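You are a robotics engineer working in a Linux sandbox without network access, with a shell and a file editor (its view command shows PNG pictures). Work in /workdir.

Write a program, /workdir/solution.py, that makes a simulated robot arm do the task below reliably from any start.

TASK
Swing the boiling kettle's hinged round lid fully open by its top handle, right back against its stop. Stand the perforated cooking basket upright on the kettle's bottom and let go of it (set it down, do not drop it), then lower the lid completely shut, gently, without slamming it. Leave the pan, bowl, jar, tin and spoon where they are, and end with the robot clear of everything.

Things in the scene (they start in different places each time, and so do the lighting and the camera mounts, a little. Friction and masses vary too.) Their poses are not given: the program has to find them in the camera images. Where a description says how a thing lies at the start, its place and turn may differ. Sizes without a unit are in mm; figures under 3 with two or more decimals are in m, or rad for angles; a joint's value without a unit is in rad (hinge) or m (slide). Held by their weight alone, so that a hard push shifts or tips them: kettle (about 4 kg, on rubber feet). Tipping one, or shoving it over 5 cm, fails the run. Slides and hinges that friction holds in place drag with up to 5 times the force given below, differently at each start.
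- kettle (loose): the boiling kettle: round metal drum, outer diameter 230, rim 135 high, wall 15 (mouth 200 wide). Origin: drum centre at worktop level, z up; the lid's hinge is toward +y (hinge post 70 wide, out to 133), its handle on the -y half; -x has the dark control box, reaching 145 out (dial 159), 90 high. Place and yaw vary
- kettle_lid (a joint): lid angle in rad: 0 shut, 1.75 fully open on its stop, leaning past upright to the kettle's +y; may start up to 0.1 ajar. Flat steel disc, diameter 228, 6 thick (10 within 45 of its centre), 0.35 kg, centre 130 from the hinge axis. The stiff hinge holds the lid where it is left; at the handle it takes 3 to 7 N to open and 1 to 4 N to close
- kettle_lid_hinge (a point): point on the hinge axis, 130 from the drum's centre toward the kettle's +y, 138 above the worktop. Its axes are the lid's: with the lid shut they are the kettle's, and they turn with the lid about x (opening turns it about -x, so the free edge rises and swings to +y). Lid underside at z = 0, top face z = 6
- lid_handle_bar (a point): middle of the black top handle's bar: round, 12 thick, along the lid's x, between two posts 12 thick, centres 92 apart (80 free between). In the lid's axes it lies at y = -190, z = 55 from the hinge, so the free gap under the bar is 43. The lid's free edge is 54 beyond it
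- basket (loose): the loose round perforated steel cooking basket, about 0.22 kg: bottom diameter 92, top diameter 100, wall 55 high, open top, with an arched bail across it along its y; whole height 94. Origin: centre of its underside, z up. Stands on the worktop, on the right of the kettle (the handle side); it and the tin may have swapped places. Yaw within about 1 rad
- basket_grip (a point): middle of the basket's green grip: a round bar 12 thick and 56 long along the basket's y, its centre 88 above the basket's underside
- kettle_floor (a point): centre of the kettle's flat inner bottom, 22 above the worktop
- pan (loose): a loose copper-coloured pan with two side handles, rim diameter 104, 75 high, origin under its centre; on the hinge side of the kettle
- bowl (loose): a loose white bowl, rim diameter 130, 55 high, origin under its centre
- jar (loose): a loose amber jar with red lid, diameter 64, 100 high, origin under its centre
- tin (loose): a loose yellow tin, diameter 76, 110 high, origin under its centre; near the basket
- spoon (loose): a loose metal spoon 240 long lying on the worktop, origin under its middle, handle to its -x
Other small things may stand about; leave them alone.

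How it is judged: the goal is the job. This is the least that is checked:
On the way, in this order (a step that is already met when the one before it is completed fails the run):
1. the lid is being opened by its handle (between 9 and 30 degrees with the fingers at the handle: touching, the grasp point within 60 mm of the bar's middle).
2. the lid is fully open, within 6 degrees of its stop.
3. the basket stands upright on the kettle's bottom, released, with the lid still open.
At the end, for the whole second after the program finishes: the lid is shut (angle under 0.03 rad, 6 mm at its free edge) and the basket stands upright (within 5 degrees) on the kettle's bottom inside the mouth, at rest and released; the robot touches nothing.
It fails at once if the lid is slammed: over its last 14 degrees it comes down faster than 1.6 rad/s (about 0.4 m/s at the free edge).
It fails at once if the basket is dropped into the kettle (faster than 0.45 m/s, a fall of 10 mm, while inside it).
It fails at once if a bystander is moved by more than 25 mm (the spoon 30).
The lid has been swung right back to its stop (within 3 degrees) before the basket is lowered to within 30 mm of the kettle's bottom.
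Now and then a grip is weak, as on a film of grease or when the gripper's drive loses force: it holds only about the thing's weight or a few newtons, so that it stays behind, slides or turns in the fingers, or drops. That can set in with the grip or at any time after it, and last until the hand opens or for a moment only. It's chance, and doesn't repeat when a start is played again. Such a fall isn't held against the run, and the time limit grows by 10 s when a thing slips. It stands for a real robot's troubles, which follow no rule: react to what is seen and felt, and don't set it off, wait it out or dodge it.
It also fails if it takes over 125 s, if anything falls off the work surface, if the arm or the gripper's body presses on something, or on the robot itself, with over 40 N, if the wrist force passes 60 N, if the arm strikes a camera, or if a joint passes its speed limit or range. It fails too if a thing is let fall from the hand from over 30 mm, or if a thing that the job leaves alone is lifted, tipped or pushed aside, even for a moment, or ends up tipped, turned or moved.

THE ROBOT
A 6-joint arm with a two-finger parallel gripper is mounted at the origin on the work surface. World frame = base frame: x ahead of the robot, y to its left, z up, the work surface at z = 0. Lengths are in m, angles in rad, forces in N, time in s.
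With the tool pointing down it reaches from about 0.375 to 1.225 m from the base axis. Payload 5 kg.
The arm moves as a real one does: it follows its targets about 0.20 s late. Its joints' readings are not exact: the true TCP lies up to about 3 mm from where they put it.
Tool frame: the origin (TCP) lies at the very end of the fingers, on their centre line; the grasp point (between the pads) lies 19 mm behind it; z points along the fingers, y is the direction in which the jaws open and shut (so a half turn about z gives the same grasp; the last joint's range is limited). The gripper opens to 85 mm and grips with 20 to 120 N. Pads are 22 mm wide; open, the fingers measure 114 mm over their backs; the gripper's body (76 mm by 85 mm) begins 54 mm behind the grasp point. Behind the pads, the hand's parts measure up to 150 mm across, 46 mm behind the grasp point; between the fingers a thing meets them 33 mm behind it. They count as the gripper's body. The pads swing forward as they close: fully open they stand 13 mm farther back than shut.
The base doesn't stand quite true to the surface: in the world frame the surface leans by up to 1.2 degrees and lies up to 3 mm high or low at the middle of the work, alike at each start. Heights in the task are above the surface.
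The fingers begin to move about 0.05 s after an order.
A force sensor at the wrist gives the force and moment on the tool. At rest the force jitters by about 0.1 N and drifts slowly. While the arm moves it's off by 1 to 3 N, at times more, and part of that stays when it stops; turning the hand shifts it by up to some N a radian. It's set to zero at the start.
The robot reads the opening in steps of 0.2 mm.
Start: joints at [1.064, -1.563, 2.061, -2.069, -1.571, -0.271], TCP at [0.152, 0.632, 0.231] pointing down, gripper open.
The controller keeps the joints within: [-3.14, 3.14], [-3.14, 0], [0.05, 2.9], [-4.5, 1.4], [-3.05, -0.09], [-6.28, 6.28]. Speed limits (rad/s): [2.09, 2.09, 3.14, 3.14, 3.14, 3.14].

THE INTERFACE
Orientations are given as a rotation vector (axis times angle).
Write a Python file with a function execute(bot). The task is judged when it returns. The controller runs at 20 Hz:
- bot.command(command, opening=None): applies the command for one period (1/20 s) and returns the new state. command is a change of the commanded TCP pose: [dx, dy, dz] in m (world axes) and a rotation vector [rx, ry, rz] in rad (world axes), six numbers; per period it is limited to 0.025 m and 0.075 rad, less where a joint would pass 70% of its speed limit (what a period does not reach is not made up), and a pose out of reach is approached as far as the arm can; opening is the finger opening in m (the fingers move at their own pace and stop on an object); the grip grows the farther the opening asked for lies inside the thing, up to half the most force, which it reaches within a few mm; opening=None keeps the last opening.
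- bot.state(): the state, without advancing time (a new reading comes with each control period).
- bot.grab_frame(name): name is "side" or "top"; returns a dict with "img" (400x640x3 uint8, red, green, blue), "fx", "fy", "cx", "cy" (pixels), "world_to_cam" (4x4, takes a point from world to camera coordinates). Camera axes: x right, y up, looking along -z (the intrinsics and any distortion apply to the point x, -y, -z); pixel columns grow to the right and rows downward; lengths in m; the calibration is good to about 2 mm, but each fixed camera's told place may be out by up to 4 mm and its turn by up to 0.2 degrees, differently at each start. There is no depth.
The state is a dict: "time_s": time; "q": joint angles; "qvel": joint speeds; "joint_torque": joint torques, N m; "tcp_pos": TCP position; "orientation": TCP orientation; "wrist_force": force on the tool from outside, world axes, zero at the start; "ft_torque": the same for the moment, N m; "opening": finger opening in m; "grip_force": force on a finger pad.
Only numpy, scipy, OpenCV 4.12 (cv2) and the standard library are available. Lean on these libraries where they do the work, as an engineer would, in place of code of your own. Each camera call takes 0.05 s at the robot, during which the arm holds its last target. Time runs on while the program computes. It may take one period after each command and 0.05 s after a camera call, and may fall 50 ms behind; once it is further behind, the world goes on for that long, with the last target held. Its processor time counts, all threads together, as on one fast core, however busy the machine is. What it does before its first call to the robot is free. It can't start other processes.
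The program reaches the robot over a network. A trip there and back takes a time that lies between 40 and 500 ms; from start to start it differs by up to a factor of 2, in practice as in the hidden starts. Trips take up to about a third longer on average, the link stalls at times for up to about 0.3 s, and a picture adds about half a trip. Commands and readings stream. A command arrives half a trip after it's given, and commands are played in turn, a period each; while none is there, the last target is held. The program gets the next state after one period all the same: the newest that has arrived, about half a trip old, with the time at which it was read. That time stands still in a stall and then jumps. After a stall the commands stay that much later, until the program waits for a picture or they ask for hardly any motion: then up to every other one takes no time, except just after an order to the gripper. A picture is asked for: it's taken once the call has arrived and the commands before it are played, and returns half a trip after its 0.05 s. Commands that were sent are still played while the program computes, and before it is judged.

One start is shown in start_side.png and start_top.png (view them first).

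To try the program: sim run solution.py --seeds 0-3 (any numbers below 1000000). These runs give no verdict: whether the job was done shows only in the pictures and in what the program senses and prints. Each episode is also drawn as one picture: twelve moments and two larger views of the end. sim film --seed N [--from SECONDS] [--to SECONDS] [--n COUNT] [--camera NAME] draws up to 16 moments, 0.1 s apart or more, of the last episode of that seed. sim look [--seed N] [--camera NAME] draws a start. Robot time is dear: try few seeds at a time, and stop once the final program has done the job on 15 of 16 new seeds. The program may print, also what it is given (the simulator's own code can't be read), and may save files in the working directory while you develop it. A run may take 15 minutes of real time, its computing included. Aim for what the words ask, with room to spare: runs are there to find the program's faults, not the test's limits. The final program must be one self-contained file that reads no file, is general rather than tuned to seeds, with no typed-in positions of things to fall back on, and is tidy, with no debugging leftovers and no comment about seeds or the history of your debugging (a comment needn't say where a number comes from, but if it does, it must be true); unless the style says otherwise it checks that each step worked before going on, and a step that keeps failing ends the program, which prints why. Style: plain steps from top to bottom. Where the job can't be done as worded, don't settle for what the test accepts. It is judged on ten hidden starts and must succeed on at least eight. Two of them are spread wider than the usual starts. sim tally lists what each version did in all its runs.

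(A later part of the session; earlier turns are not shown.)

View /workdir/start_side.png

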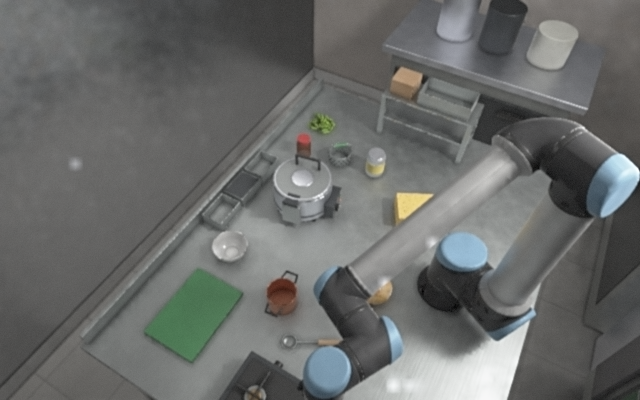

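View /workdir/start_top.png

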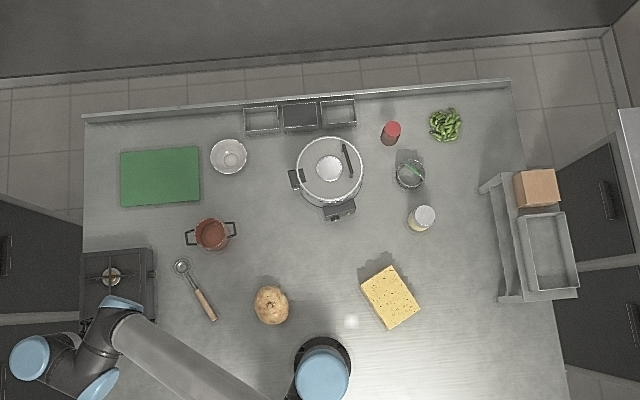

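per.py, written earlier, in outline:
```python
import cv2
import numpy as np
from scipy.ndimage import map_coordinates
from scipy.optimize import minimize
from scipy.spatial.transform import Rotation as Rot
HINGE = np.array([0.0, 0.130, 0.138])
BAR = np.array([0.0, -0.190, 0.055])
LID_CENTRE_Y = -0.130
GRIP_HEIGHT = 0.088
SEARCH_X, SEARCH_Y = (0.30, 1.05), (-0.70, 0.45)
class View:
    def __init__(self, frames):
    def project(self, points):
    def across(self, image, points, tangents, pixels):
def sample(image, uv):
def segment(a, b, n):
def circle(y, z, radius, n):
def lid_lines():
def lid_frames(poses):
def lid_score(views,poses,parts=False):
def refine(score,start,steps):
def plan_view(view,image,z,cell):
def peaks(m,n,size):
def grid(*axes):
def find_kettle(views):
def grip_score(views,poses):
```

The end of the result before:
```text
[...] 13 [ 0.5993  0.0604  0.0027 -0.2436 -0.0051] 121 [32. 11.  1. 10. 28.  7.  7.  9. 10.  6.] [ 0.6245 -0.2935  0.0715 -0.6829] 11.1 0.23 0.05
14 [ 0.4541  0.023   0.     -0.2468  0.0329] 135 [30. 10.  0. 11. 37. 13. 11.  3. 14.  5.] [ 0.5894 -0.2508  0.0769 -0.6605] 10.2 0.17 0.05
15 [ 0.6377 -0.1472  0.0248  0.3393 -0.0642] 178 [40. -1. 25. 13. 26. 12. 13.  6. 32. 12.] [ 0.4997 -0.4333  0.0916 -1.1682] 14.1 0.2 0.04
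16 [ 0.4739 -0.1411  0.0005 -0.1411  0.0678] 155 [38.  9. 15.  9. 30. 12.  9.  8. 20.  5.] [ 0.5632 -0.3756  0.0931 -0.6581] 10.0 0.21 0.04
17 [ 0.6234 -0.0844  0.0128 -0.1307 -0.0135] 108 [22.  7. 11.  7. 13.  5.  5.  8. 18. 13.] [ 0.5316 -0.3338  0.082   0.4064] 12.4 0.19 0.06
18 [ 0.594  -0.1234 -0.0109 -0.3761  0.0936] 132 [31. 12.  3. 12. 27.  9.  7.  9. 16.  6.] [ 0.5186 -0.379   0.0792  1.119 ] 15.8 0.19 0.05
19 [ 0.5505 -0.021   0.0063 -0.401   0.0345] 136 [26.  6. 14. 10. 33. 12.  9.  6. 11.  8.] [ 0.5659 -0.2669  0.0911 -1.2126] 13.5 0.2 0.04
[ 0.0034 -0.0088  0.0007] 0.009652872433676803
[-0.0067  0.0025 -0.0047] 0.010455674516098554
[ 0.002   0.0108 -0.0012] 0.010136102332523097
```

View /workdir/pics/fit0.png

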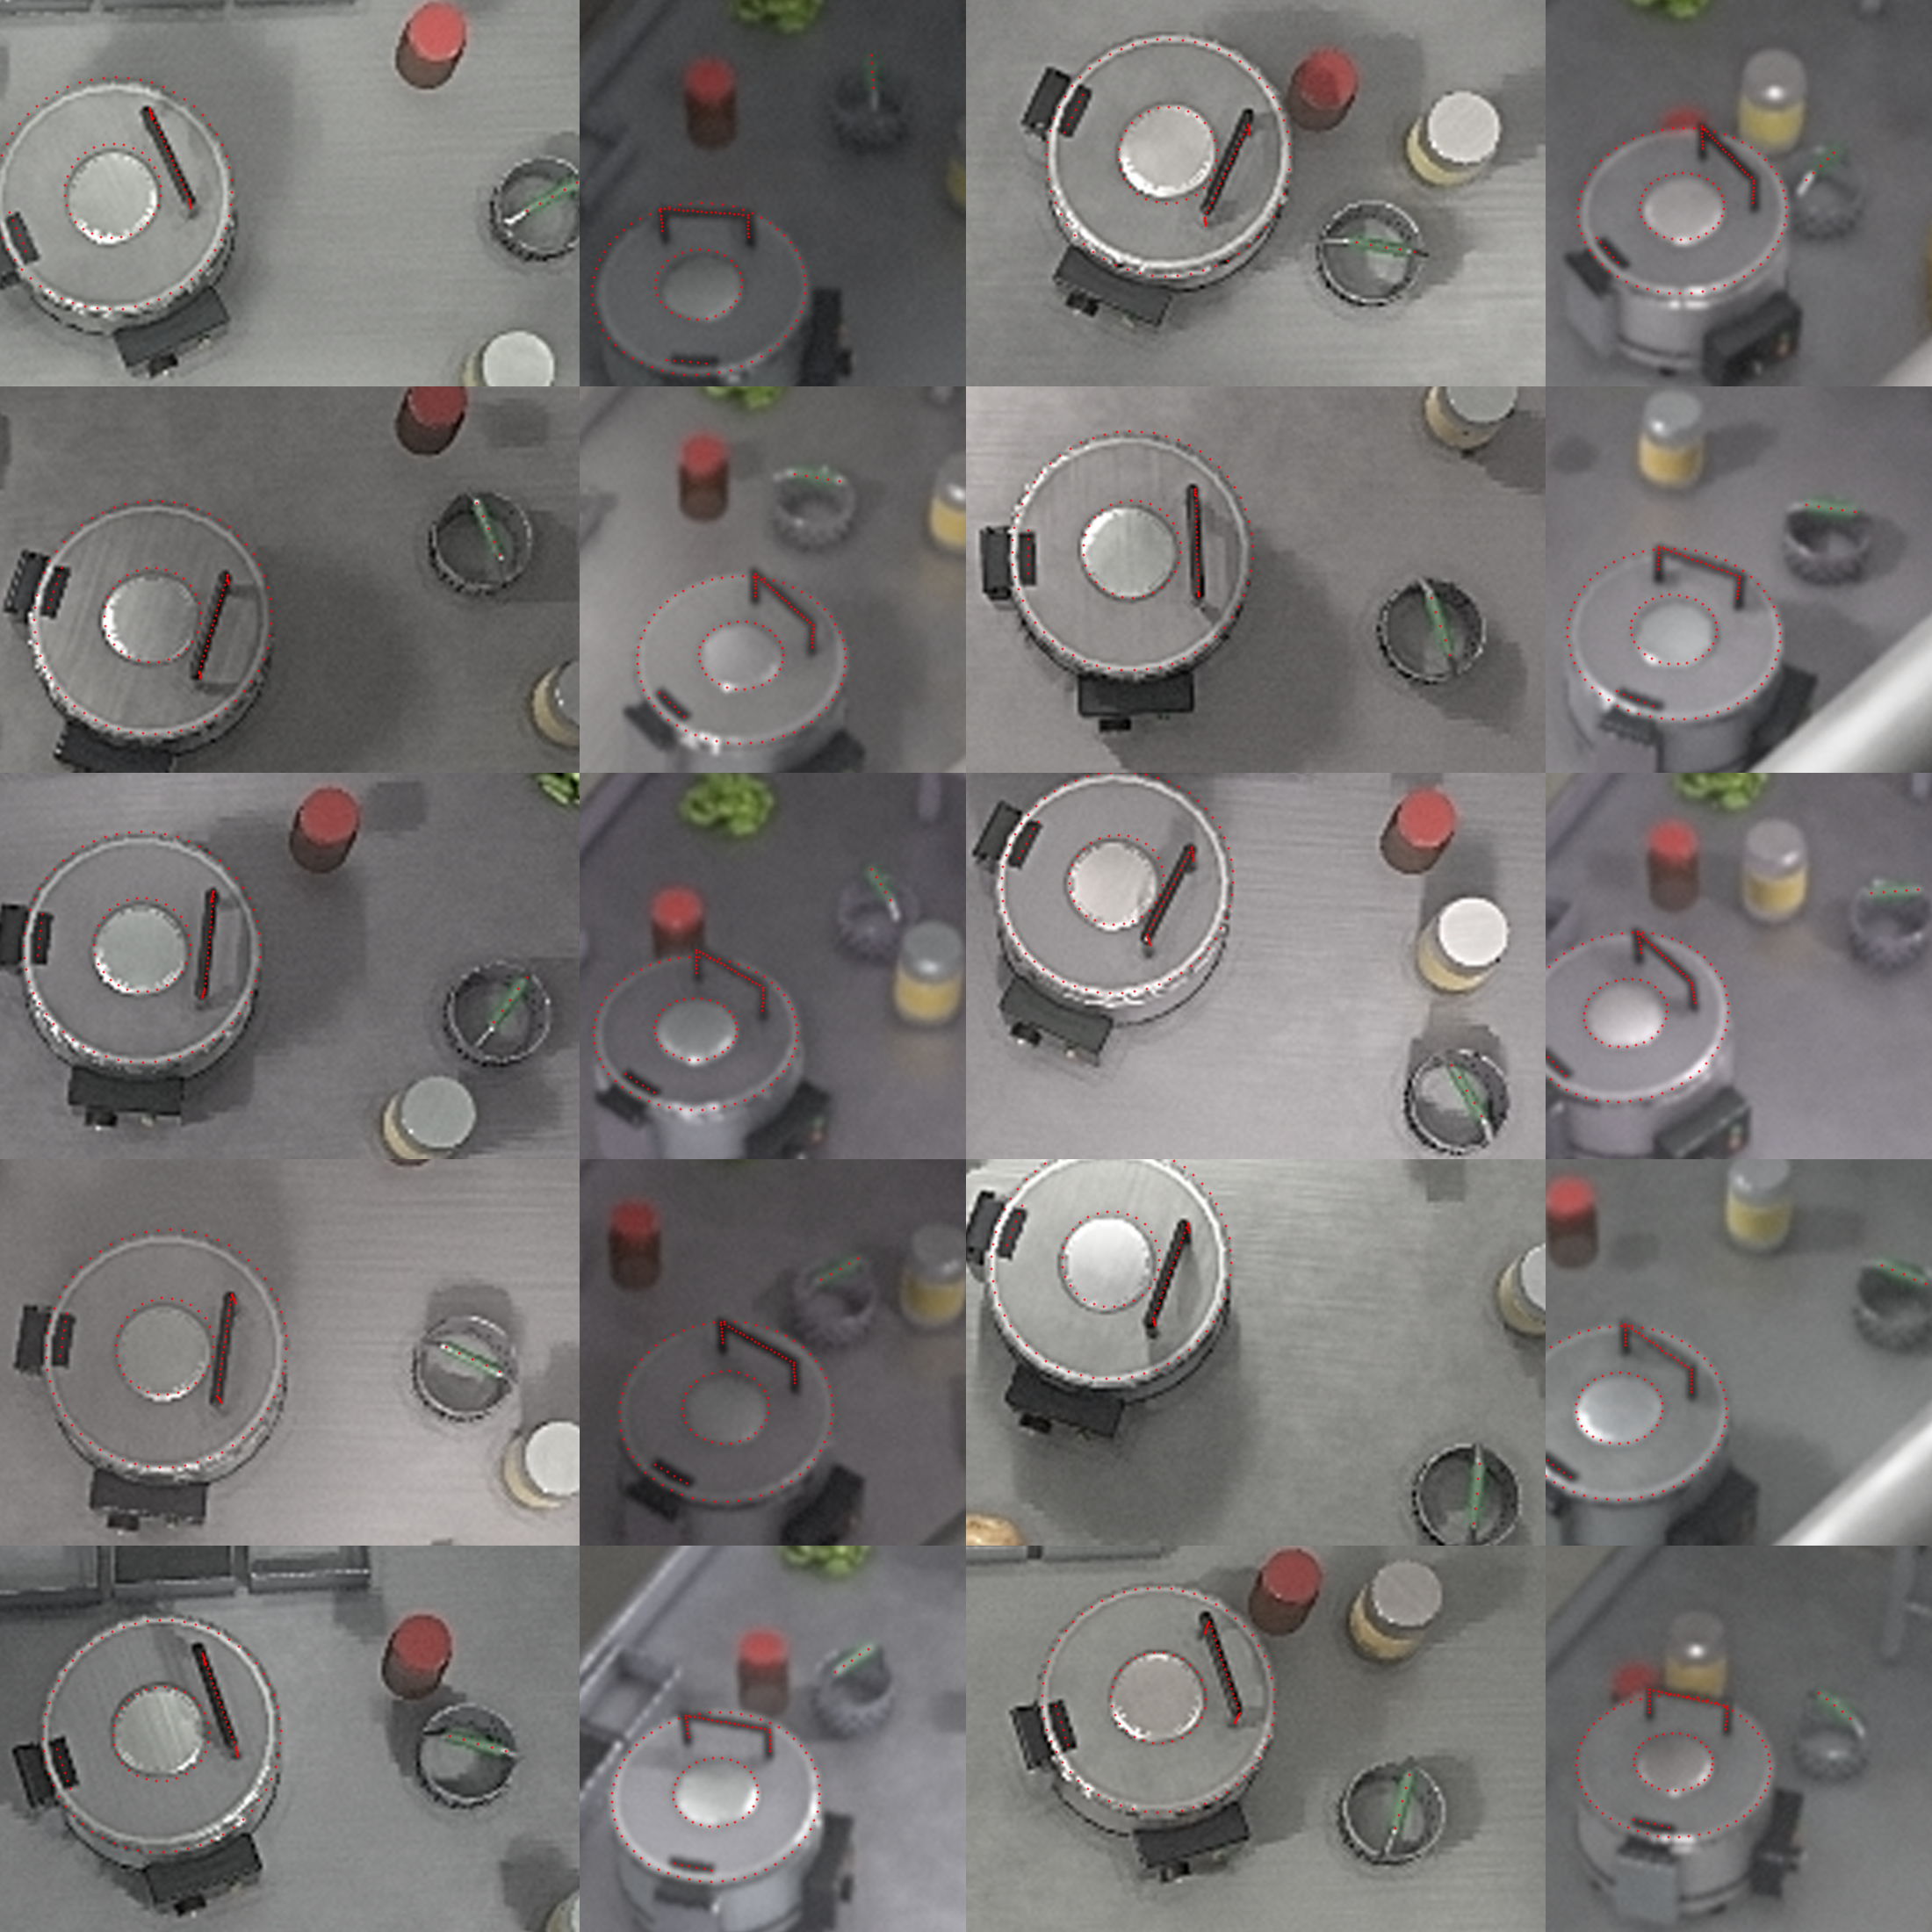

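```bash
cd /workdir; cat > t2.py <<'E'
from per import *
import per,pickle,time
np.set_printoptions(precision=4,suppress=True,linewidth=200)
def sc1(v,i,poses):
    o,m=lid_frames(poses);out=0
    for k,(p,t) in per.L.items():
        if k in('p1','p2') and i==0: continue
        a,c,b=v.across(v.grey,o[:,None]+p@m,t@m,dict(bead=2,boss=1,leaf=3).get(k,2.5))
        if k=='bead': r=np.tanh((c-(a+b)/2)/.2)
        elif k=='boss': r=np.tanh(abs(a-b)/.25)*.7
        else: r=np.tanh(((a+b)/2-c-.25*abs(a-b))/.6)*2.5
        out=out+r.sum(1)
    return out
VV=[];R=[]
for k in range(20):
    d=pickle.load(open(f'data/f{k}.pkl','rb'));V=[View(d[c]) for c in('top','side')]
    p,s=find_kettle(V);g,_=find_grip(V);p[2]=0;row=[];gr=[]
    for i,v in enumerate(V):
        o=np.arange(-.018,.0181,.003)
        c=grid(p[0]+o,p[1]+o,[0],[p[3]],[0,.025,.05,.075,.1]);q=c[sc1(v,i,c).argmax()]
        q,s=refine(lambda u:sc1(v,i,np.insert(u,2,0,1)),q[[0,1,3,4]],[.002,.002,.02,.02]);row.append(np.r_[q,s])
        c=grid(g[0]+o,g[1]+o,[.088],[g[3]]);q=c[grip_score([v],c).argmax()]
        q,s=refine(lambda u:grip_score([v],np.insert(u,2,.088,1)),q[[0,1,3]],[.002,.002,.05]);gr.append(np.r_[q,s])
    VV.append((V,row));R.append(np.r_[row[1]-row[0],gr[1]-gr[0]])
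    print(k,row[0],row[1]-row[0],gr[0],gr[1]-gr[0])
R=np.array(R);print(R.mean(0),R.std(0))
for key,vals in dict(rr=np.arange(.107,.116,.001),rz=np.arange(0,.014,.002),ly=np.arange(-.04,-.024,.002),lz=np.arange(0.002,.02,.002)).items():
    old=P[key]
    for x in vals:
        P[key]=x;per.L=lid_lines()
        print(key,round(x,3),[round(np.mean([sc1(V[i],i,np.insert(r[i][None,:4],2,0,1)) for V,r in VV]),1) for i in(0,1)])
    P[key]=old
E
python3 t2.py
```

```text
0 [ 0.5887  0.0536  0.4142  0.1109 69.7745] [-0.0009 -0.0099  0.0166 -0.1286 -9.0235] [ 0.582  -0.3659  0.4904  7.814 ] [ 0.0023 -0.0114 -0.0265 -1.7018]
1 [ 0.5304 -0.0713 -0.4596  0.1035 78.2367] [ 0.0008 -0.0044  0.0446 -0.1211  5.6715] [ 0.4533 -0.267  -0.1806  9.3844] [-0.0087 -0.0014  0.0167 -2.5903]
2 [ 0.5233  0.0049 -0.3691  0.0489 73.6656] [  0.0035  -0.0003   0.0156  -0.0648 -10.4154] [ 0.5973 -0.3267 -1.2773  6.5392] [ 0.0002  0.008  -0.006  -0.3231]
3 [ 0.4485 -0.02    0.0801  0.0652 79.5307] [ -0.002   -0.0022  -0.008   -0.0647 -12.8729] [ 0.3884 -0.3124 -1.263   9.4714] [ 0.     -0.0024  0.0157 -1.5959]
4 [ 0.5863 -0.0505 -0.1941  0.0718 73.7153] [ 0.0019  0.0014  0.0036 -0.1336 -6.1263] [ 0.5168 -0.3952  0.8471  8.7994] [ 0.0009  0.0029 -0.0332 -0.4345]
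5 [ 0.6305 -0.0071 -0.4017  0.0969 69.4083] [ 0.0174 -0.0003  0.0469 -0.1393  7.4638] [ 0.4726 -0.3604 -1.0107  9.381 ] [ 0.0024  0.0058  0.0504 -1.997 ]
6 [ 0.5125  0.0012 -0.1193  0.151  57.3101] [ 0.0046 -0.0005  0.0167 -0.1285 28.1748] [ 0.5203 -0.2867 -0.4371  8.8005] [ 0.0018 -0.002   0.0245 -1.5216]
7 [ 0.512   0.0451 -0.2533  0.0718 78.1502] [ 0.0038  0.002   0.0126 -0.1175 -3.9756] [ 0.3309 -0.3085 -1.6396  7.1855] [ 0.0058  0.0025  0.035  -1.687 ]
8 [ 0.6386  0.015   0.2589  0.1057 71.6763] [ 0.006  -0.0061  0.0202 -0.0833 15.8454] [ 0.6287 -0.2833 -0.3354  7.849 ] [-0.0048 -0.0094  0.016  -1.8128]
9 [ 0.6401 -0.1759  0.2628 -0.0674 88.3309] [ -0.0069   0.0047  -0.011    0.0551 -35.082 ] [ 0.5375 -0.4125  1.2296  8.8529] [-0.0029  0.0135  0.0116 -2.5745]
10 [ 0.6306 -0.019  -0.329   0.0964 56.0837] [ 0.0041  0.0063  0.0395 -0.1514 -0.7565] [ 0.5076 -0.4337 -1.0435  7.3036] [-0.0027  0.0094  0.0289 -1.3994]
11 [ 0.5003  0.0197 -0.4264  0.0991 79.0156] [  0.0148  -0.0003   0.0213  -0.1565 -12.5129] [ 0.5027 -0.2674 -0.8115  9.9214] [ 0.0068 -0.0009  0.0308 -4.4166]
12 [ 0.4541  0.0307 -0.2653  0.0868 79.9577] [ 0.0035 -0.0045 -0.0276 -0.1355 15.6607] [ 0.4555 -0.3724 -0.3253  7.1052] [-0.0003 -0.0048  0.0209 -2.3951]
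13 [ 0.608   0.0592 -0.2137  0.0118 74.7198] [-0.0061 -0.0051  0.012  -0.0824  1.9687] [ 0.6236 -0.2872 -0.6787  5.9494] [-0.011   0.0019 -0.034  -0.5194]
14 [ 0.4594  0.0212 -0.2049  0.063  71.0179] [-0.0038 -0.0031 -0.0155 -0.1017 25.6249] [ 0.5885 -0.2472 -0.6577  5.0714] [-0.0038  0.0052 -0.0307  0.0992]
15 [ 0.6438 -0.1493  0.3406 -0.0385 87.8351] [ 0.0023 -0.0143  0.0074  0.0276 14.6114] [ 0.4993 -0.4347 -1.1707  7.4506] [ 0.0042 -0.0016 -0.0491 -0.748 ]
16 [ 0.4697 -0.1443 -0.146   0.1527 88.907 ] [ 0.0078 -0.0028  0.0318 -0.1502 12.9794] [ 0.5623 -0.378  -0.614   5.5816] [ 0.0052  0.0007 -0.0647 -1.0341]
17 [ 0.6105 -0.0834 -0.1336  0.0166 60.0975] [ 0.0188 -0.0134  0.023  -0.0575 11.3743] [ 0.5276 -0.3285  0.3265  7.3972] [ 0.0088 -0.0111  0.013   0.0581]
18 [ 0.5828 -0.1201 -0.3901  0.1153 65.2101] [ 0.0123 -0.0015  0.0388 -0.1152 14.68  ] [ 0.5165 -0.3769  1.1333  8.699 ] [-0.0002  0.0055 -0.0619 -1.4745]
19 [ 0.5492 -0.0238 -0.4052  0.108  72.4315] [ 0.0059 -0.008   0.0426 -0.1655 34.8348] [ 0.5665 -0.2673 -1.2134  7.7495] [ 0.0029 -0.0014  0.0273 -1.973 ]
[ 0.0044 -0.0031  0.0165 -0.1007  4.9062  0.0004  0.0005 -0.0008 -1.5021] [ 0.0069  0.0052  0.0204  0.0567 16.27    0.0049  0.0064  0.0338  1.0384]
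rr 0.107 [np.float32(67.1), np.float32(81.1)]
rr 0.108 [np.float32(70.4), np.float32(82.4)]
rr 0.109 [np.float32(72.9), np.float32(82.4)]
rr 0.11 [np.float32(74.2), np.float32(81.1)]
rr 0.111 [np.float32(73.8), np.float32(78.7)]
rr 0.112 [np.float32(70.6), np.float32(75.1)]
rr 0.113 [np.float32(65.5), np.float32(70.7)]
rr 0.114 [np.float32(59.7), np.float32(65.7)]
rr 0.115 [np.float32(53.8), np.float32(60.3)]
rr 0.116 [np.float32(48.0), np.float32(55.0)]
rz 0.0 [np.float32(70.8), np.float32(69.0)]
rz 0.002 [np.float32(72.1), np.float32(73.2)]
rz 0.004 [np.float32(73.1), np.float32(76.4)]
rz 0.006 [np.float32(73.7), np.float32(78.2)]
rz 0.008 [np.float32(73.7), np.float32(78.7)]
rz 0.01 [np.float32(73.2), np.float32(77.9)]
rz 0.012 [np.float32(72.2), np.float32(76.0)]
ly -0.04 [np.float32(64.6), np.float32(69.1)]
ly -0.038 [np.float32(69.4), np.float32(73.6)]
ly -0.036 [np.float32(72.4), np.float32(77.0)]
ly -0.034 [np.float32(73.8), np.float32(78.7)]
ly -0.032 [np.float32(72.6), np.float32(78.6)]
ly -0.03 [np.float32(68.7), np.float32(77.0)]
ly -0.028 [np.float32(62.7), np.float32(73.3)]
ly -0.026 [np.float32(56.9), np.float32(68.0)]
lz 0.002 [np.float32(72.8), np.float32(77.7)]
lz 0.004 [np.float32(73.2), np.float32(78.6)]
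lz 0.006 [np.float32(73.6), np.float32(78.9)]
lz 0.008 [np.float32(73.8), np.float32(78.7)]
lz 0.01 [np.float32(73.8), np.float32(77.8)]
lz 0.012 [np.float32(73.8), np.float32(76.3)]
lz 0.014 [np.float32(73.6), np.float32(74.2)]
lz 0.016 [np.float32(73.3), np.float32(71.7)]
lz 0.018 [np.float32(72.8), np.float32(69.1)]
```

```bash
cd /workdir; cat > kin.py <<'E'
import numpy as np
from scipy.spatial.transform import Rotation as Rot
from scipy.optimize import least_squares
def fk(q):
    d=[.1807,0,0,.17415,.11985,.11655+.1726];a=[0,-.6127,-.57155,0,0,0];al=[np.pi/2,0,0,np.pi/2,-np.pi/2,0]
    T=np.diag([-1,-1,1,1.]);o=[]
    for i in range(6):
        c,s,ca,sa=np.cos(q[i]),np.sin(q[i]),np.cos(al[i]),np.sin(al[i])
        T=T@np.array([[c,-s*ca,s*sa,a[i]*c],[s,c*ca,-c*sa,a[i]*s],[0,sa,ca,d[i]],[0,0,0,1]]);o.append(T)
    return o
Z=Rot.from_euler('z',np.pi/2)
def ik(p,R,q):
    def f(q):
        T=fk(q)[-1];return np.r_[T[:3,3]-p,.3*((Rot.from_matrix(T[:3,:3])*Z).inv()*R).as_rotvec()]
    r=least_squares(f,q);return r.x,r.cost
def seg(a,b): return np.linspace(a,b,15)
def caps(q):
    T=fk(q);P=[t[:3,3] for t in T];n=T[3][:3,3]-T[2][:3,3];n/=np.linalg.norm(n);z=T[5][:3,2];r=(P[4]-P[3])/.11985
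    return dict(upper=(seg(P[0]+.176*n,P[1]+.176*n),.07),fore=(seg(P[1]+.039*n,P[2]+.039*n),.05),w1=(seg(P[2]+0*n,P[3]),.055),w2=(seg(P[3]-.02*r,P[4]),.05),w3=(seg(P[4]-.02*z,P[5]-.2*z),.048),hand=(seg(P[5]-.17*z,P[5]-.09*z),.048))
if __name__=='__main__':
  np.set_printoptions(precision=2,suppress=True,linewidth=200)
  q0=np.array([-.3,-1.563,2.061,-2.069,-1.571,-.271]);print(Rot.from_matrix(fk([1.064,-1.563,2.061,-2.069,-1.571,-.271])[-1][:3,:3]).__mul__(Z).as_rotvec())
  DOWN=Rot.from_euler('x',np.pi)
  rr,aa=np.meshgrid(np.linspace(0,.114,8),np.linspace(0,6.28,40));disc=np.c_[(rr*np.cos(aa)).ravel(),(rr*np.sin(aa)).ravel()-.13,0*rr.ravel()]
  for x,y in((.42,-.2),(.42,.08),(.68,-.2),(.68,.08)):
   for yaw in(-.65,0,.65):
    K=Rot.from_euler('z',yaw);H=np.array([x,y,0])+K.apply([0,.13,.138]);q=q0
    for th in(0,1.75,None):
        Lr=K*Rot.from_euler('x',-(1.75 if th is None else th))
        if th is None: R=K*DOWN;p=np.array([x,y,.11]);q=q0
        else: R=Lr*Rot.from_euler('x',.8)*DOWN;p=H+Lr.apply([0,-.19,.055])
        q,c=ik(p+R.apply([0,0,.019]),R,q);C=caps(q);D=H+Lr.apply(disc)
        dl=min((np.linalg.norm(s[:,None]-D,axis=2).min()-r,k) for k,(s,r) in C.items() if k!='hand')
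        ds=min((np.linalg.norm(C[a][0][:,None]-C[b][0],axis=2).min()-C[a][1]-C[b][1],a,b) for a in('hand','w3') for b in('fore','upper'))
        print(x,y,yaw,th,q,c<1e-9,'lid %.3f %s'%dl,'self %.3f %s %s'%ds,'low %.2f'%min(s[:,2].min()-r for k,(s,r) in C.items() if k!='upper'))
E
python3 kin.py
```

```text
[-1.94  2.47 -0.  ]
0.42 -0.2 -0.65 0 [-1.36 -1.76  2.38 -1.61 -0.99 -4.03] True lid 0.148 w3 self 0.075 w3 fore low 0.19
0.42 -0.2 -0.65 1.75 [-0.04 -1.46  1.9  -1.33 -2.3  -2.26] True lid 0.129 w1 self 0.059 w3 fore low 0.31
0.42 -0.2 -0.65 None [-0.83 -1.72  2.51 -2.36 -1.57 -3.32] True lid 0.099 w1 self 0.083 w3 fore low 0.13
0.42 -0.2 0 0 [-1.11 -1.51  2.12 -1.44 -1.25  1.9 ] True lid 0.148 w3 self 0.079 w3 fore low 0.19
0.42 -0.2 0 1.75 [ 0.15 -1.85  2.35 -1.87 -2.51  3.39] True lid 0.100 w1 self 0.047 hand fore low 0.31
0.42 -0.2 0 None [-0.83 -1.72  2.51 -2.36 -1.57  2.31] True lid 0.025 w2 self 0.083 w3 fore low 0.13
0.42 -0.2 0.65 0 [-0.86 -1.38  1.96 -1.36 -1.53  1.61] True lid 0.148 w3 self 0.083 w3 fore low 0.19
0.42 -0.2 0.65 1.75 [-0.18 -2.57  2.79 -2.6  -2.15  2.06] True lid 0.148 w3 self 0.067 w3 fore low 0.31
0.42 -0.2 0.65 None [-0.83 -1.72  2.51 -2.36 -1.57  1.66] True lid -0.015 w2 self 0.083 w3 fore low 0.13
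0.42 0.08 -0.65 0 [-1.07 -2.29  2.68 -1.56 -0.86 -3.71] True lid 0.088 upper self 0.074 w3 fore low 0.19
0.42 0.08 -0.65 1.75 [ 0.34 -1.28  1.64 -1.07 -2.03 -1.93] True lid 0.148 w3 self 0.072 w3 fore low 0.31
0.42 0.08 -0.65 None [-0.23 -1.8   2.57 -2.34 -1.57 -2.72] True lid 0.107 w3 self 0.083 w3 fore low 0.13
0.42 0.08 0 0 [-0.79 -1.82  2.42 -1.54 -1.04  2.18] True lid 0.120 upper self 0.076 w3 fore low 0.19
0.42 0.08 0 1.75 [ 0.62 -1.52  1.96 -1.33 -2.29  4.03] True lid 0.130 w1 self 0.059 w3 fore low 0.31
0.42 0.08 0 None [-0.23 -1.8   2.57 -2.34 -1.57  2.91] True lid 0.093 w1 self 0.083 w3 fore low 0.13
0.42 0.08 0.65 0 [-0.51 -1.56  2.18 -1.43 -1.28  1.86] True lid 0.148 w3 self 0.079 w3 fore low 0.19
0.42 0.08 0.65 1.75 [ 0.83 -1.91  2.38 -1.79 -2.5   3.45] True lid 0.101 w1 self 0.047 hand fore low 0.31
0.42 0.08 0.65 None [-0.23 -1.8   2.57 -2.34 -1.57  2.26] True lid 0.019 w2 self 0.083 w3 fore low 0.13
0.68 -0.2 -0.65 0 [-0.92 -1.42  2.13 -2.02 -0.81 -3.52] True lid 0.148 w3 self 0.073 w3 fore low 0.19
0.68 -0.2 -0.65 1.75 [-0.03 -1.06  1.35 -1.18 -2.29 -2.25] True lid 0.129 w1 self 0.059 w3 fore low 0.31
0.68 -0.2 -0.65 None [-0.53 -1.32  2.08 -2.33 -1.57 -3.03] True lid 0.107 w3 self 0.083 w3 fore low 0.13
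0.68 -0.2 0 0 [-0.8  -1.21  1.76 -1.49 -1.05  2.16] True lid 0.148 w3 self 0.076 w3 fore low 0.19
0.68 -0.2 0 1.75 [ 0.09 -1.42  1.97 -1.99 -2.51  3.3 ] True lid 0.100 w1 self 0.046 hand fore low 0.31
0.68 -0.2 0 None [-0.53 -1.32  2.08 -2.33 -1.57  2.61] True lid 0.059 w2 self 0.083 w3 fore low 0.13
0.68 -0.2 0.65 0 [-0.64 -1.05  1.49 -1.23 -1.37  1.77] True lid 0.148 w3 self 0.081 w3 fore low 0.19
0.68 -0.2 0.65 1.75 [-0.06 -1.73  2.49 -3.07 -2.23  2.16] True lid 0.148 w3 self 0.062 w3 fore low 0.31
0.68 -0.2 0.65 None [-0.53 -1.32  2.08 -2.33 -1.57  1.96] True lid -0.005 w2 self 0.083 w3 fore low 0.13
0.68 0.08 -0.65 0 [-0.56 -1.56  2.39 -2.5  -0.78 -3.01] True lid 0.148 w3 self 0.073 w3 fore low 0.19
0.68 0.08 -0.65 1.75 [ 0.26 -0.9   1.08 -0.91 -2.1  -2.  ] True lid 0.148 w3 self 0.069 w3 fore low 0.31
0.68 0.08 -0.65 None [-0.14 -1.35  2.12 -2.34 -1.57 -2.63] True lid 0.107 w3 self 0.083 w3 fore low 0.13
0.68 0.08 0 0 [-0.5  -1.38  2.03 -1.76 -0.89  2.48] True lid 0.148 w3 self 0.074 w3 fore low 0.19
0.68 0.08 0 1.75 [ 0.45 -1.22  1.63 -1.43 -2.4   3.83] True lid 0.114 w1 self 0.053 w3 fore low 0.31
0.68 0.08 0 None [-0.14 -1.35  2.12 -2.34 -1.57  3.  ] True lid 0.104 w1 self 0.083 w3 fore low 0.13
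0.68 0.08 0.65 0 [-0.35 -1.17  1.69 -1.38 -1.18  1.99] True lid 0.148 w3 self 0.078 w3 fore low 0.19
0.68 0.08 0.65 1.75 [ 0.51 -1.58  2.22 -2.42 -2.51  2.9 ] True lid 0.109 w1 self 0.047 hand fore low 0.31
0.68 0.08 0.65 None [-0.14 -1.35  2.12 -2.34 -1.57  2.35] True lid 0.029 w2 self 0.083 w3 fore low 0.13
```

```bash
cd /workdir; cat > solution.py <<'E'
"""Open the kettle's lid, stand the basket inside it and shut the lid again."""
import cv2
import numpy as np
from scipy.ndimage import map_coordinates
from scipy.optimize import minimize
from scipy.spatial.transform import Rotation as Rot

# Sizes of the things (m, rad).
HINGE = np.array([0.0, 0.130, 0.138])   # in the kettle's axes
BAR = np.array([0.0, -0.190, 0.055])    # the lid's handle, in the lid's axes
BAR_RADIUS = np.linalg.norm(BAR)
LID_CENTRE_Y = -0.130
LID_STOP = 1.75
FLOOR_HEIGHT = 0.022
RIM_HEIGHT = 0.135
GRIP_HEIGHT = 0.088
BAR_THICKNESS = 0.012                   # of the lid's handle and the basket's grip

# The robot, and how it is used.
PERIOD = 0.05
PAD_SETBACK = np.array([0.0, 0.0, 0.019])
DOWN = Rot.from_euler("x", np.pi)
UP = np.array([0.0, 0.0, 1.0])
JAWS_APART = 0.046
LID_LEAN = 0.80      # the hand leans toward the lid's free edge, so that a pad pushes the bar
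BASKET_LEAN = 0.25   # the hand leans away from the open lid, so that the wrist clears it
OVER_LID = 0.46      # height at which the fingers pass over the open lid
CARRY_HEIGHT = RIM_HEIGHT + GRIP_HEIGHT + 0.030
TRIES = 3

SEARCH_X, SEARCH_Y = (0.20, 1.00), (-0.70, 0.40)
CAMERA_ERROR = 0.005


class Failed(Exception):
    """A step could not be done."""


def turn(axis, angle):
    return Rot.from_euler(axis, angle)


# ---------------------------------------------------------------- seeing

def sample(image, uv):
    return map_coordinates(image, [uv[..., 1], uv[..., 0]], order=1, mode="nearest")


def grid(*axes):
    return np.stack(np.meshgrid(*axes, indexing="ij"), axis=-1).reshape(-1, len(axes))


def peaks(image, count):
    found = np.argwhere(image == cv2.dilate(image, np.ones((15, 15))))
    return [tuple(i) for i in found[np.argsort(-image[tuple(found.T)])[:count]]]


def best_fit(score, candidates, steps):
    """Polish the best of the candidates; returns it and its score."""
    start, n = candidates[np.argmax(score(candidates))], len(steps)
    result = minimize(lambda u: -score((start + u * steps)[None])[0], np.zeros(n), method="Powell",
                      options={"xtol": 0.05, "ftol": 2e-3, "maxfev": 500})
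    return start + result.x * steps, -result.fun


class View:
    """One camera's picture with its calibration."""

    def __init__(self, frame):
        self.frame = frame
        rgb = frame["img"].astype(np.float32)
        self.grey = cv2.GaussianBlur(np.log(rgb.mean(axis=2) + 15), (0, 0), 0.7)
        r, g, b = cv2.split(cv2.GaussianBlur(rgb, (0, 0), 0.7))
        self.green = (g - np.maximum(r, b) - 0.5 * np.maximum(r - b, 0)) / (g + 30)

    def project(self, points):
        f, m = self.frame, self.frame["world_to_cam"]
        p = points @ m[:3, :3].T + m[:3, 3]
        return np.stack([f["cx"] - f["fx"] * p[..., 0] / p[..., 2],
                         f["cy"] + f["fy"] * p[..., 1] / p[..., 2]], axis=-1)

    def across(self, image, points, tangents, pixels):
        """The image some pixels to one side of a line in space, on it, and to its other side."""
        uv = self.project(points)
        along = self.project(points + 1e-3 * tangents) - uv
        normal = along[..., ::-1] * [1, -1] / (np.linalg.norm(along, axis=-1, keepdims=True) + 1e-9)
        return sample(image, np.stack([uv - pixels * normal, uv, uv + pixels * normal]))

    def plan(self, image, height, cell):
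        """A grid of points on a level plane, and the image at them."""
        x, y = np.meshgrid(np.arange(*SEARCH_X, cell), np.arange(*SEARCH_Y, cell), indexing="ij")
        points = np.stack([x, y, np.full_like(x, height)], axis=-1)
        return points, sample(image, self.project(points))


def segment(a, b, count):
    along = np.subtract(b, a)
    return np.hstack([np.linspace(a, b, count), np.tile(along / np.linalg.norm(along), (count, 1))])


def ring(radius, height, count):
    a = np.linspace(0, 2 * np.pi, count, endpoint=False)
    c, s = np.cos(a), np.sin(a)
    return np.c_[radius * c, LID_CENTRE_Y + radius * s, np.full(count, height), -s, c, 0 * a]


# Lines that show on the lid, as rows of point and tangent in the lid's axes.
LID_BLACK = np.vstack([segment(BAR - [0.046, 0, 0], BAR + [0.046, 0, 0], 20),
                       segment([-0.046, BAR[1], 0.020], [-0.046, BAR[1], 0.050], 5),
                       segment([0.046, BAR[1], 0.020], [0.046, BAR[1], 0.050], 5),
                       segment([-0.020, -0.033, 0.008], [0.020, -0.033, 0.008], 6)])
LID_BEAD = ring(0.1095, 0.007, 60)
LID_BOSS = ring(0.045, 0.010, 30)


def lid_score(view, xy, yaw, angle):
    """How well the picture shows the lid in each of some poses."""
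    origin = np.c_[xy, np.zeros(len(xy))] + turn("z", yaw).apply(HINGE)
    axes = (turn("z", yaw) * turn("x", -angle)).as_matrix().transpose(0, 2, 1)

    def across(lines, pixels):
        return view.across(view.grey, origin[:, None] + lines[:, :3] @ axes, lines[:, 3:] @ axes, pixels)

    a, on, b = across(LID_BLACK, 2.5)
    black = np.tanh(((a + b) / 2 - on - abs(a - b) / 4) / 0.6).sum(axis=1)
    a, on, b = across(LID_BEAD, 2.0)
    bead = np.tanh((on - (a + b) / 2) / 0.2).sum(axis=1)
    a, on, b = across(LID_BOSS, 1.0)
    boss = np.tanh(abs(a - b) / 0.25).sum(axis=1)
    return 2.5 * black + bead + 0.7 * boss


class Kettle:
    """Where the kettle stands, and the hand's poses that follow from it."""

    def __init__(self, xy, yaw, angle):
        self.origin, self.axes, self.angle = np.r_[xy, 0.0], turn("z", yaw), angle

    def on_lid(self, vector, angle):
        return (self.axes * turn("x", -angle)).apply(vector)

    def hand_pose(self, angle, back=0.0):
        """The hand's pose at the handle, or some way back from it along the fingers."""
        rot = self.axes * turn("x", LID_LEAN - angle) * DOWN
        bar = self.origin + self.axes.apply(HINGE) + self.on_lid(BAR, angle)
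        return bar - back * rot.apply(UP), rot

    def opening_way(self, angle):
        return self.on_lid(np.cross([-1, 0, 0], BAR) / BAR_RADIUS, angle)


def find_kettle(top, side):
    """Vote for the lid's circles from above, then fit the lid in both pictures."""
    cell = 0.003
    points, grey = top.plan(top.grey, 0.148, cell)
    gx, gy = np.gradient(grey)
    edge = (gx + 1j * gy) ** 2 / (gx ** 2 + gy ** 2 + 0.03 ** 2)
    u = np.arange(-42, 43) * cell
    w = u[:, None] + 1j * u
    kernel = np.exp(2j * np.angle(w)) * (np.exp(-((abs(w) - 0.110) / 0.006) ** 2)
                                         + 1.5 * np.exp(-((abs(w) - 0.045) / 0.004) ** 2))
    votes = cv2.filter2D(edge.real, -1, kernel.real) + cv2.filter2D(edge.imag, -1, kernel.imag)

    candidates = np.vstack([grid(points[i][:1], points[i][1:2], np.arange(-1.6, 1.6, 0.04))
                            for i in peaks(votes, 4)])
    (x, y, yaw), _ = best_fit(lambda p: lid_score(top, p[:, :2], p[:, 2], np.full(len(p), 0.05)),
                              candidates, [0.002, 0.002, 0.02])

    # Each camera is a little off, so the side camera's lid may lie shifted from the top camera's.
    def both(p):
        shift, yaw, angle = p[:, 4:], p[:, 2], p[:, 3]
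        return (lid_score(top, p[:, :2], yaw, angle) + lid_score(side, p[:, :2] + shift, yaw, angle)
                - (shift ** 2).sum(axis=1) / CAMERA_ERROR ** 2)

    shifts = np.arange(-0.016, 0.017, 0.004)
    p, score = best_fit(both, grid([x], [y], [yaw], np.linspace(0, 0.1, 4), shifts, shifts),
                        [0.002, 0.002, 0.02, 0.02, 0.002, 0.002])
    print("kettle fit", p.round(4), score)
    if score < 70:
        return None
    return Kettle(p[:2] + 0.4 * p[4:], p[2], np.clip(p[3], 0, 0.1))


def grip_score(view, centre, yaw):
    """How well the picture shows a level green bar in each of some poses."""
    along = turn("z", yaw).apply([0, 1, 0])[:, None]
    points = centre[:, None] + np.linspace(-0.028, 0.028, 15)[:, None] * along
    a, on, b = view.across(view.green, points, along, 3.5)
    return 100 * (on - np.maximum(a, b) / 2 - (a + b) / 4).mean(axis=1)


def fit_grip(view, height, candidates):
    return best_fit(lambda p: grip_score(view, np.insert(p[:, :2], 2, height, axis=1), p[:, 2]),
                    candidates, [0.002, 0.002, 0.05])


def find_basket(top, side, height):
    points, green = top.plan(top.green, height, 0.003)
    spots = cv2.GaussianBlur(green, (0, 0), 1.5) - cv2.GaussianBlur(np.maximum(green, 0), (0, 0), 6)
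    near = np.arange(-0.012, 0.013, 0.004)
    yaws = np.arange(-np.pi / 2, np.pi / 2, 0.2)
    p, score = fit_grip(top, height, np.vstack([grid(points[i][0] + near, points[i][1] + near, yaws)
                                                for i in peaks(spots, 6)]))
    q, side_score = fit_grip(side, height, grid(p[0] + near, p[1] + near, p[2:]))
    print("grip fit", p.round(4), score, (q - p).round(4), side_score)
    if score < 3:
        return None
    if side_score > 0.5 * score:
        p += 0.35 * (q - p)
    return np.r_[p[:2], height], p[2]


# ---------------------------------------------------------------- moving

class Arm:
    """Streams poses of the grasp point to the robot and keeps its newest state."""

    def __init__(self, bot):
        self.bot = bot
        self.state = bot.state()
        self.pos, self.rot = self.measured()

    def measured(self):
        rot = Rot.from_rotvec(self.state["orientation"])
        return self.state["tcp_pos"] - rot.apply(PAD_SETBACK), rot

    def step(self, pos, rot, opening=None):
        move = pos + rot.apply(PAD_SETBACK) - self.pos - self.rot.apply(PAD_SETBACK)
        self.state = self.bot.command(np.r_[move, (rot * self.rot.inv()).as_rotvec()], opening)
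        self.pos, self.rot = pos, rot

    def hold(self, periods=1, opening=None):
        for _ in range(periods):
            self.step(self.pos, self.rot, opening)

    def lag(self):
        return np.linalg.norm(self.pos - self.measured()[0])

    def settle(self):
        """Wait until the readings show the arm at rest at its target."""
        for _ in range(40):
            self.hold()
            if self.lag() < 0.001 and abs(self.state["qvel"]).max() < 0.01:
                return

    def force(self, periods=4):
        """The wrist force, averaged at rest."""
        readings = []
        for _ in range(periods):
            self.hold()
            readings.append(self.state["wrist_force"])
        return np.mean(readings, axis=0)

    def follow(self, path, seconds, stop=None):
        """Run smoothly along path(0..1); returns False if stop() cuts it short."""
        for t in np.linspace(0, 1, max(int(seconds / PERIOD), 4) + 1)[1:]:
            self.step(*path((1 - np.cos(np.pi * t)) / 2))
            if stop and stop():
                return False
        return True

    def move(self, pos, rot=None, speed=0.2, stop=None):
        """Move in a straight line."""
        pos0, rot0 = self.pos, self.rot
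        spin = np.zeros(3) if rot is None else (rot * rot0.inv()).as_rotvec()
        seconds = 0.25 + max(np.linalg.norm(pos - pos0) / speed, np.linalg.norm(spin) / 0.8)
        return self.follow(lambda s: (pos0 + s * (pos - pos0), Rot.from_rotvec(s * spin) * rot0),
                           seconds, stop)

    def swing(self, pos, rot):
        """Travel in an arc about the base."""
        def polar(p):
            return np.array([np.hypot(p[0], p[1]), np.arctan2(p[1], p[0]), p[2]])

        a, b = polar(self.pos), polar(pos)
        rot0 = turn("z", -a[1]) * self.rot
        spin = (turn("z", -b[1]) * rot * rot0.inv()).as_rotvec()

        def path(s):
            radius, bearing, height = a + s * (b - a)
            base = turn("z", bearing)
            return base.apply([radius, 0, height]), base * Rot.from_rotvec(s * spin) * rot0

        poses = [path(s) for s in np.linspace(0, 1, 9)]
        length = sum(np.linalg.norm(p[0] - q[0]) for p, q in zip(poses, poses[1:]))
        angle = sum((p[1] * q[1].inv()).magnitude() for p, q in zip(poses, poses[1:]))
        self.follow(path, 0.3 + max(length / 0.28, angle / 0.8, abs(b[1] - a[1]) / 0.65))

    def at_height(self, height):
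        return np.r_[self.pos[:2], height]

    def jaws(self, opening):
        """Set the jaws and wait until they are there, or have stopped on something."""
        for _ in range(40):
            self.hold(opening=opening)
            if abs(self.state["opening"] - opening) < 0.002:
                return

    def holding(self):
        return 0.6 * BAR_THICKNESS < self.state["opening"] < 1.6 * BAR_THICKNESS

    def look(self):
        views = [View(self.bot.grab_frame(name)) for name in ("top", "side")]
        self.hold()
        return views


def close_on_bar(arm, squeeze):
    """Close slowly; when one finger meets the bar, shift the hand to centre it; then grip."""
    arm.settle()
    rest, across = arm.force(), arm.rot.apply([0, 1, 0])
    opening = JAWS_APART
    for _ in range(90):
        opening = max(opening - 0.0006, BAR_THICKNESS)
        arm.hold(opening=opening)
        push, gap = (arm.state["wrist_force"] - rest) @ across, arm.state["opening"] - BAR_THICKNESS
        if abs(push) > 0.6 or gap < 0.001:
            break
    offset = np.sign(push) * max(gap, 0) / 2
    print("centre", round(arm.state["time_s"], 2), push, offset)
    arm.move(arm.pos + offset * across, speed=0.05)
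    arm.hold(opening=BAR_THICKNESS - squeeze)
    arm.hold(12)
    arm.settle()
    print("grip", arm.state["opening"], arm.state["grip_force"], arm.state["wrist_force"] - rest)
    return arm.holding(), rest, offset * across


def feel_along(arm, path, way, reach, rest, limit):
    """Creep along path(distance), never far ahead of the readings, until the force against it
    passes the limit. Returns the distance at which it did, or None."""
    start, distance = path(0)[0], 0.0
    for _ in range(int(reach / 0.0001) + 40):
        if arm.lag() < 0.0025:
            distance = min(distance + 0.0003, reach)
        arm.step(*path(distance))
        if (rest - arm.state["wrist_force"]) @ way > limit:
            return (arm.measured()[0] - start) @ way
    return None


# ---------------------------------------------------------------- the job

def swing_lid(arm, kettle, goal):
    sign = np.sign(goal - kettle.angle)
    pos, rot = kettle.hand_pose(kettle.angle, back=0.07)
    arm.swing(np.r_[pos[:2], max(pos[2], arm.pos[2])], rot)
    arm.move(pos)
    arm.move(*kettle.hand_pose(kettle.angle), speed=0.08)
    held, rest, offset = close_on_bar(arm, 0.0015)
    start = kettle.angle + offset @ kettle.opening_way(kettle.angle) / BAR_RADIUS
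    near = goal - sign * 0.06
    print("swing", arm.state["time_s"], start)
    arm.follow(lambda s: kettle.hand_pose(start + s * (near - start)), 5.5)
    arm.settle()
    way = sign * kettle.opening_way(goal)
    f = arm.force()
    print("creep", arm.state["time_s"], f - rest)
    d = feel_along(arm, lambda d: kettle.hand_pose(near + sign * d / BAR_RADIUS), way, 0.028, f, 6)
    print("stop", arm.state["time_s"], d)
    kettle.angle = near + sign * (d or 0.012) / BAR_RADIUS
    arm.move(*kettle.hand_pose(kettle.angle))
    arm.jaws(JAWS_APART)
    arm.move(*kettle.hand_pose(kettle.angle, back=0.07), speed=0.12)


def execute(bot):
    arm = Arm(bot)
    aside = turn("z", 0.15)
    lookout = aside.apply(arm.pos) + 0.03 * UP, aside * arm.rot
    arm.hold(opening=JAWS_APART)
    arm.swing(*lookout)
    arm.settle()
    top, side = arm.look()
    kettle = find_kettle(top, side)
    grip, yaw = find_basket(top, side, GRIP_HEIGHT)
    arm.move(arm.at_height(0.36))
    swing_lid(arm, kettle, LID_STOP)
    arm.move(arm.at_height(OVER_LID))
    hand = turn("x", BASKET_LEAN) * turn("z", np.pi / 2) * DOWN
    arm.swing(np.r_[grip[:2], OVER_LID], turn("z", yaw) * hand)
    arm.move(grip + 0.06 * UP, speed=0.25)
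    arm.move(grip, speed=0.08)
    held, rest, offset = close_on_bar(arm, 0.008)
    arm.move(arm.at_height(CARRY_HEIGHT))
    arm.move(kettle.origin + CARRY_HEIGHT * UP, kettle.axes * hand)
    arm.move(kettle.origin + (FLOOR_HEIGHT + GRIP_HEIGHT + 0.010) * UP, speed=0.12)
    arm.settle()
    f = arm.force()
    print("lower", arm.state["time_s"], f - rest)
    pos, rot = arm.pos, arm.rot
    d = feel_along(arm, lambda d: (pos - d * UP, rot), -UP, 0.025, f, 2.0)
    print("floor", arm.state["time_s"], d)
    arm.move(pos - d * UP)
    arm.jaws(JAWS_APART)
    arm.move(arm.at_height(OVER_LID))
    arm.swing(np.r_[lookout[0][:2], OVER_LID], lookout[1])
    arm.move(*lookout)
    arm.settle()
    top, side = arm.look()
    find_basket(top, side, GRIP_HEIGHT + FLOOR_HEIGHT)
    arm.move(arm.at_height(OVER_LID))
    swing_lid(arm, kettle, 0.0)
    arm.move(arm.at_height(0.36))
    arm.swing(np.r_[lookout[0][:2], 0.36], lookout[1])
    arm.move(*lookout)
    arm.settle()
    find_kettle(*arm.look())
E
cat > wrap.txt <<'E'

_execute=execute
def execute(bot):
    import pickle,os
    class B:
        def __init__(s): s.log=[];s.frames=[];s.st=None
        def state(s): return bot.state()
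        def command(s,c,o=None):
            r=bot.command(c,o);s.log.append((np.array(c),o,r));return r
        def grab_frame(s,n):
            f=bot.grab_frame(n);s.frames.append((n,len(s.log),f));return f
    b=B()
    try: _execute(b)
    finally:
        os.makedirs('/workdir/logs',exist_ok=True)
        k=len(os.listdir('/workdir/logs'))
        print('log',k,'t',b.log[-1][2]['time_s'])
        pickle.dump((b.log,b.frames),open('/workdir/logs/l%d.pkl'%k,'wb'))
E
cat > t3.py <<'E'
from solution import *
import pickle,time
for k in range(20):
    d=pickle.load(open(f'data/f{k}.pkl','rb'));V=[View(d[c][0]) for c in('top','side')]
    t=time.time();find_kettle(*V);find_basket(*V,.088);print(k,round(time.time()-t,2))
E
python3 t3.py | paste - - -
```

```text
kettle fit [ 0.5806  0.056  -0.8653  0.1067  0.     -0.0047] 91.89758827786177	grip fit [ 0.582  -0.366   0.4894] 7.7525506 [ 0.0009 -0.0083 -0.0439] 6.123457	0 0.17
kettle fit [ 0.5369 -0.0707 -0.4203  0.0464 -0.0082 -0.001 ] 177.13885605478274	grip fit [ 0.4533 -0.267  -0.1769] 9.373871 [-0.0084  0.0012  0.0144] 6.7931166	1 0.14
kettle fit [ 0.5204  0.0082 -0.3537  0.0113  0.0043 -0.0015] 175.3039444644601	grip fit [ 0.5958 -0.3273 -1.2665] 6.5214386 [ 0.0007  0.0082 -0.0294] 6.189828	2 0.15
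kettle fit [ 0.4478 -0.0184  0.0755  0.022  -0.0024 -0.0022] 161.39033263055694	grip fit [ 0.3876 -0.3127 -1.2704] 9.379384 [ 0.0012 -0.002   0.0181] 7.9170694	3 0.16
kettle fit [ 0.5796 -0.0447 -1.3976  0.0698  0.      0.0057] 84.78362308483932	grip fit [ 0.5178 -0.396   0.8527] 8.756517 [-0.0001  0.0038 -0.0337] 8.351584	4 0.14
kettle fit [ 0.6403 -0.0073 -0.381   0.0386  0.0027  0.0046] 148.91432536113155	grip fit [ 0.4695 -0.3625 -1.0149] 9.1463585 [0.0067 0.0087 0.052 ] 7.451845	5 0.13
kettle fit [ 0.5106  0.007  -0.1027  0.0713  0.004  -0.0035] 155.33287267375334	grip fit [ 0.5198 -0.2879 -0.4348] 8.774502 [ 0.0024 -0.0001  0.0224] 7.236865	6 0.13
kettle fit [ 0.5085  0.0513 -0.2474 -0.0187  0.0057 -0.0023] 181.90343373948093	grip fit [ 0.3312 -0.3086  1.4994] 7.2218156 [0.0058 0.0028 0.0515] 5.5164027	7 0.19
kettle fit [ 0.6456  0.0197  0.2626  0.0463 -0.0016 -0.0088] 180.053380650031	grip fit [ 0.6268 -0.2888 -0.3348] 7.6806335 [-0.0029 -0.0037  0.0305] 6.099956	8 0.14
kettle fit [ 0.6375 -0.1766  0.2577 -0.0177 -0.0043  0.0051] 148.3298650888824	grip fit [ 0.5384 -0.413   1.2242] 8.852948 [-0.0037  0.0138  0.0137] 6.309965	9 0.15
kettle fit [ 0.635  -0.0138 -0.2939  0.0068 -0.0025  0.0047] 136.05172569637733	grip fit [ 0.5074 -0.4338 -1.0487] 7.2470675 [-0.0026  0.0093  0.0259] 5.862377	10 0.15
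kettle fit [ 0.5013  0.027  -0.4049  0.0055  0.0095 -0.0031] 159.88182729647997	grip fit [ 0.501  -0.2691 -0.8073] 9.80167 [0.008  0.0001 0.0188] 5.4629173	11 0.15
kettle fit [ 0.4493  0.035  -0.2726  0.0324  0.0035 -0.0034] 180.42112751752418	grip fit [ 0.4555 -0.371  -0.3207] 7.0860224 [-0.0001 -0.0056 -0.0163] 4.6569014	12 0.14
kettle fit [ 0.6066  0.0619 -0.2064 -0.0359 -0.0064 -0.0055] 167.7078490195858	grip fit [ 0.6252 -0.2854 -0.6957] 5.946722 [-0.0132 -0.0005 -0.0118] 5.4353166	13 0.2
kettle fit [ 0.455   0.0254 -0.2158 -0.0027 -0.0014 -0.0046] 180.03570025358397	grip fit [ 0.5893 -0.2459 -0.6419] 5.033451 [-0.0058  0.0026 -0.0466] 5.285412	14 0.19
kettle fit [ 0.6407 -0.1518  0.334   0.0045  0.0048 -0.01  ] 196.84624855565292	grip fit [ 0.5006 -0.4342 -1.171 ] 7.4335485 [ 0.0031 -0.0018 -0.0067] 6.654215	15 0.13
kettle fit [ 0.469  -0.1391 -0.1385  0.0465  0.0067 -0.0042] 188.70719770743582	grip fit [ 0.5627 -0.3774 -0.6014] 5.5713153 [ 0.0047  0.0002 -0.0683] 4.5497274	16 0.13
kettle fit [ 0.6159 -0.0825 -1.3648  0.0643  0.0058 -0.0046] 100.00969273652672	grip fit [ 0.5274 -0.3284  0.3244] 7.3657193 [ 0.0078 -0.008   0.0246] 7.4244328	17 0.14
kettle fit [ 0.591  -0.1198 -0.3721  0.056   0.0006  0.0021] 152.4930626035097	grip fit [ 0.5148 -0.3761  1.1295] 8.649441 [ 0.0015  0.0051 -0.0675] 7.215296	18 0.17
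kettle fit [ 0.5484 -0.0177 -0.3821  0.0207  0.0023 -0.0083] 172.5654097505268	grip fit [ 0.5677 -0.267  -1.2235] 7.6784782 [ 0.0016 -0.0017  0.0442] 5.8045807	19 0.15
```

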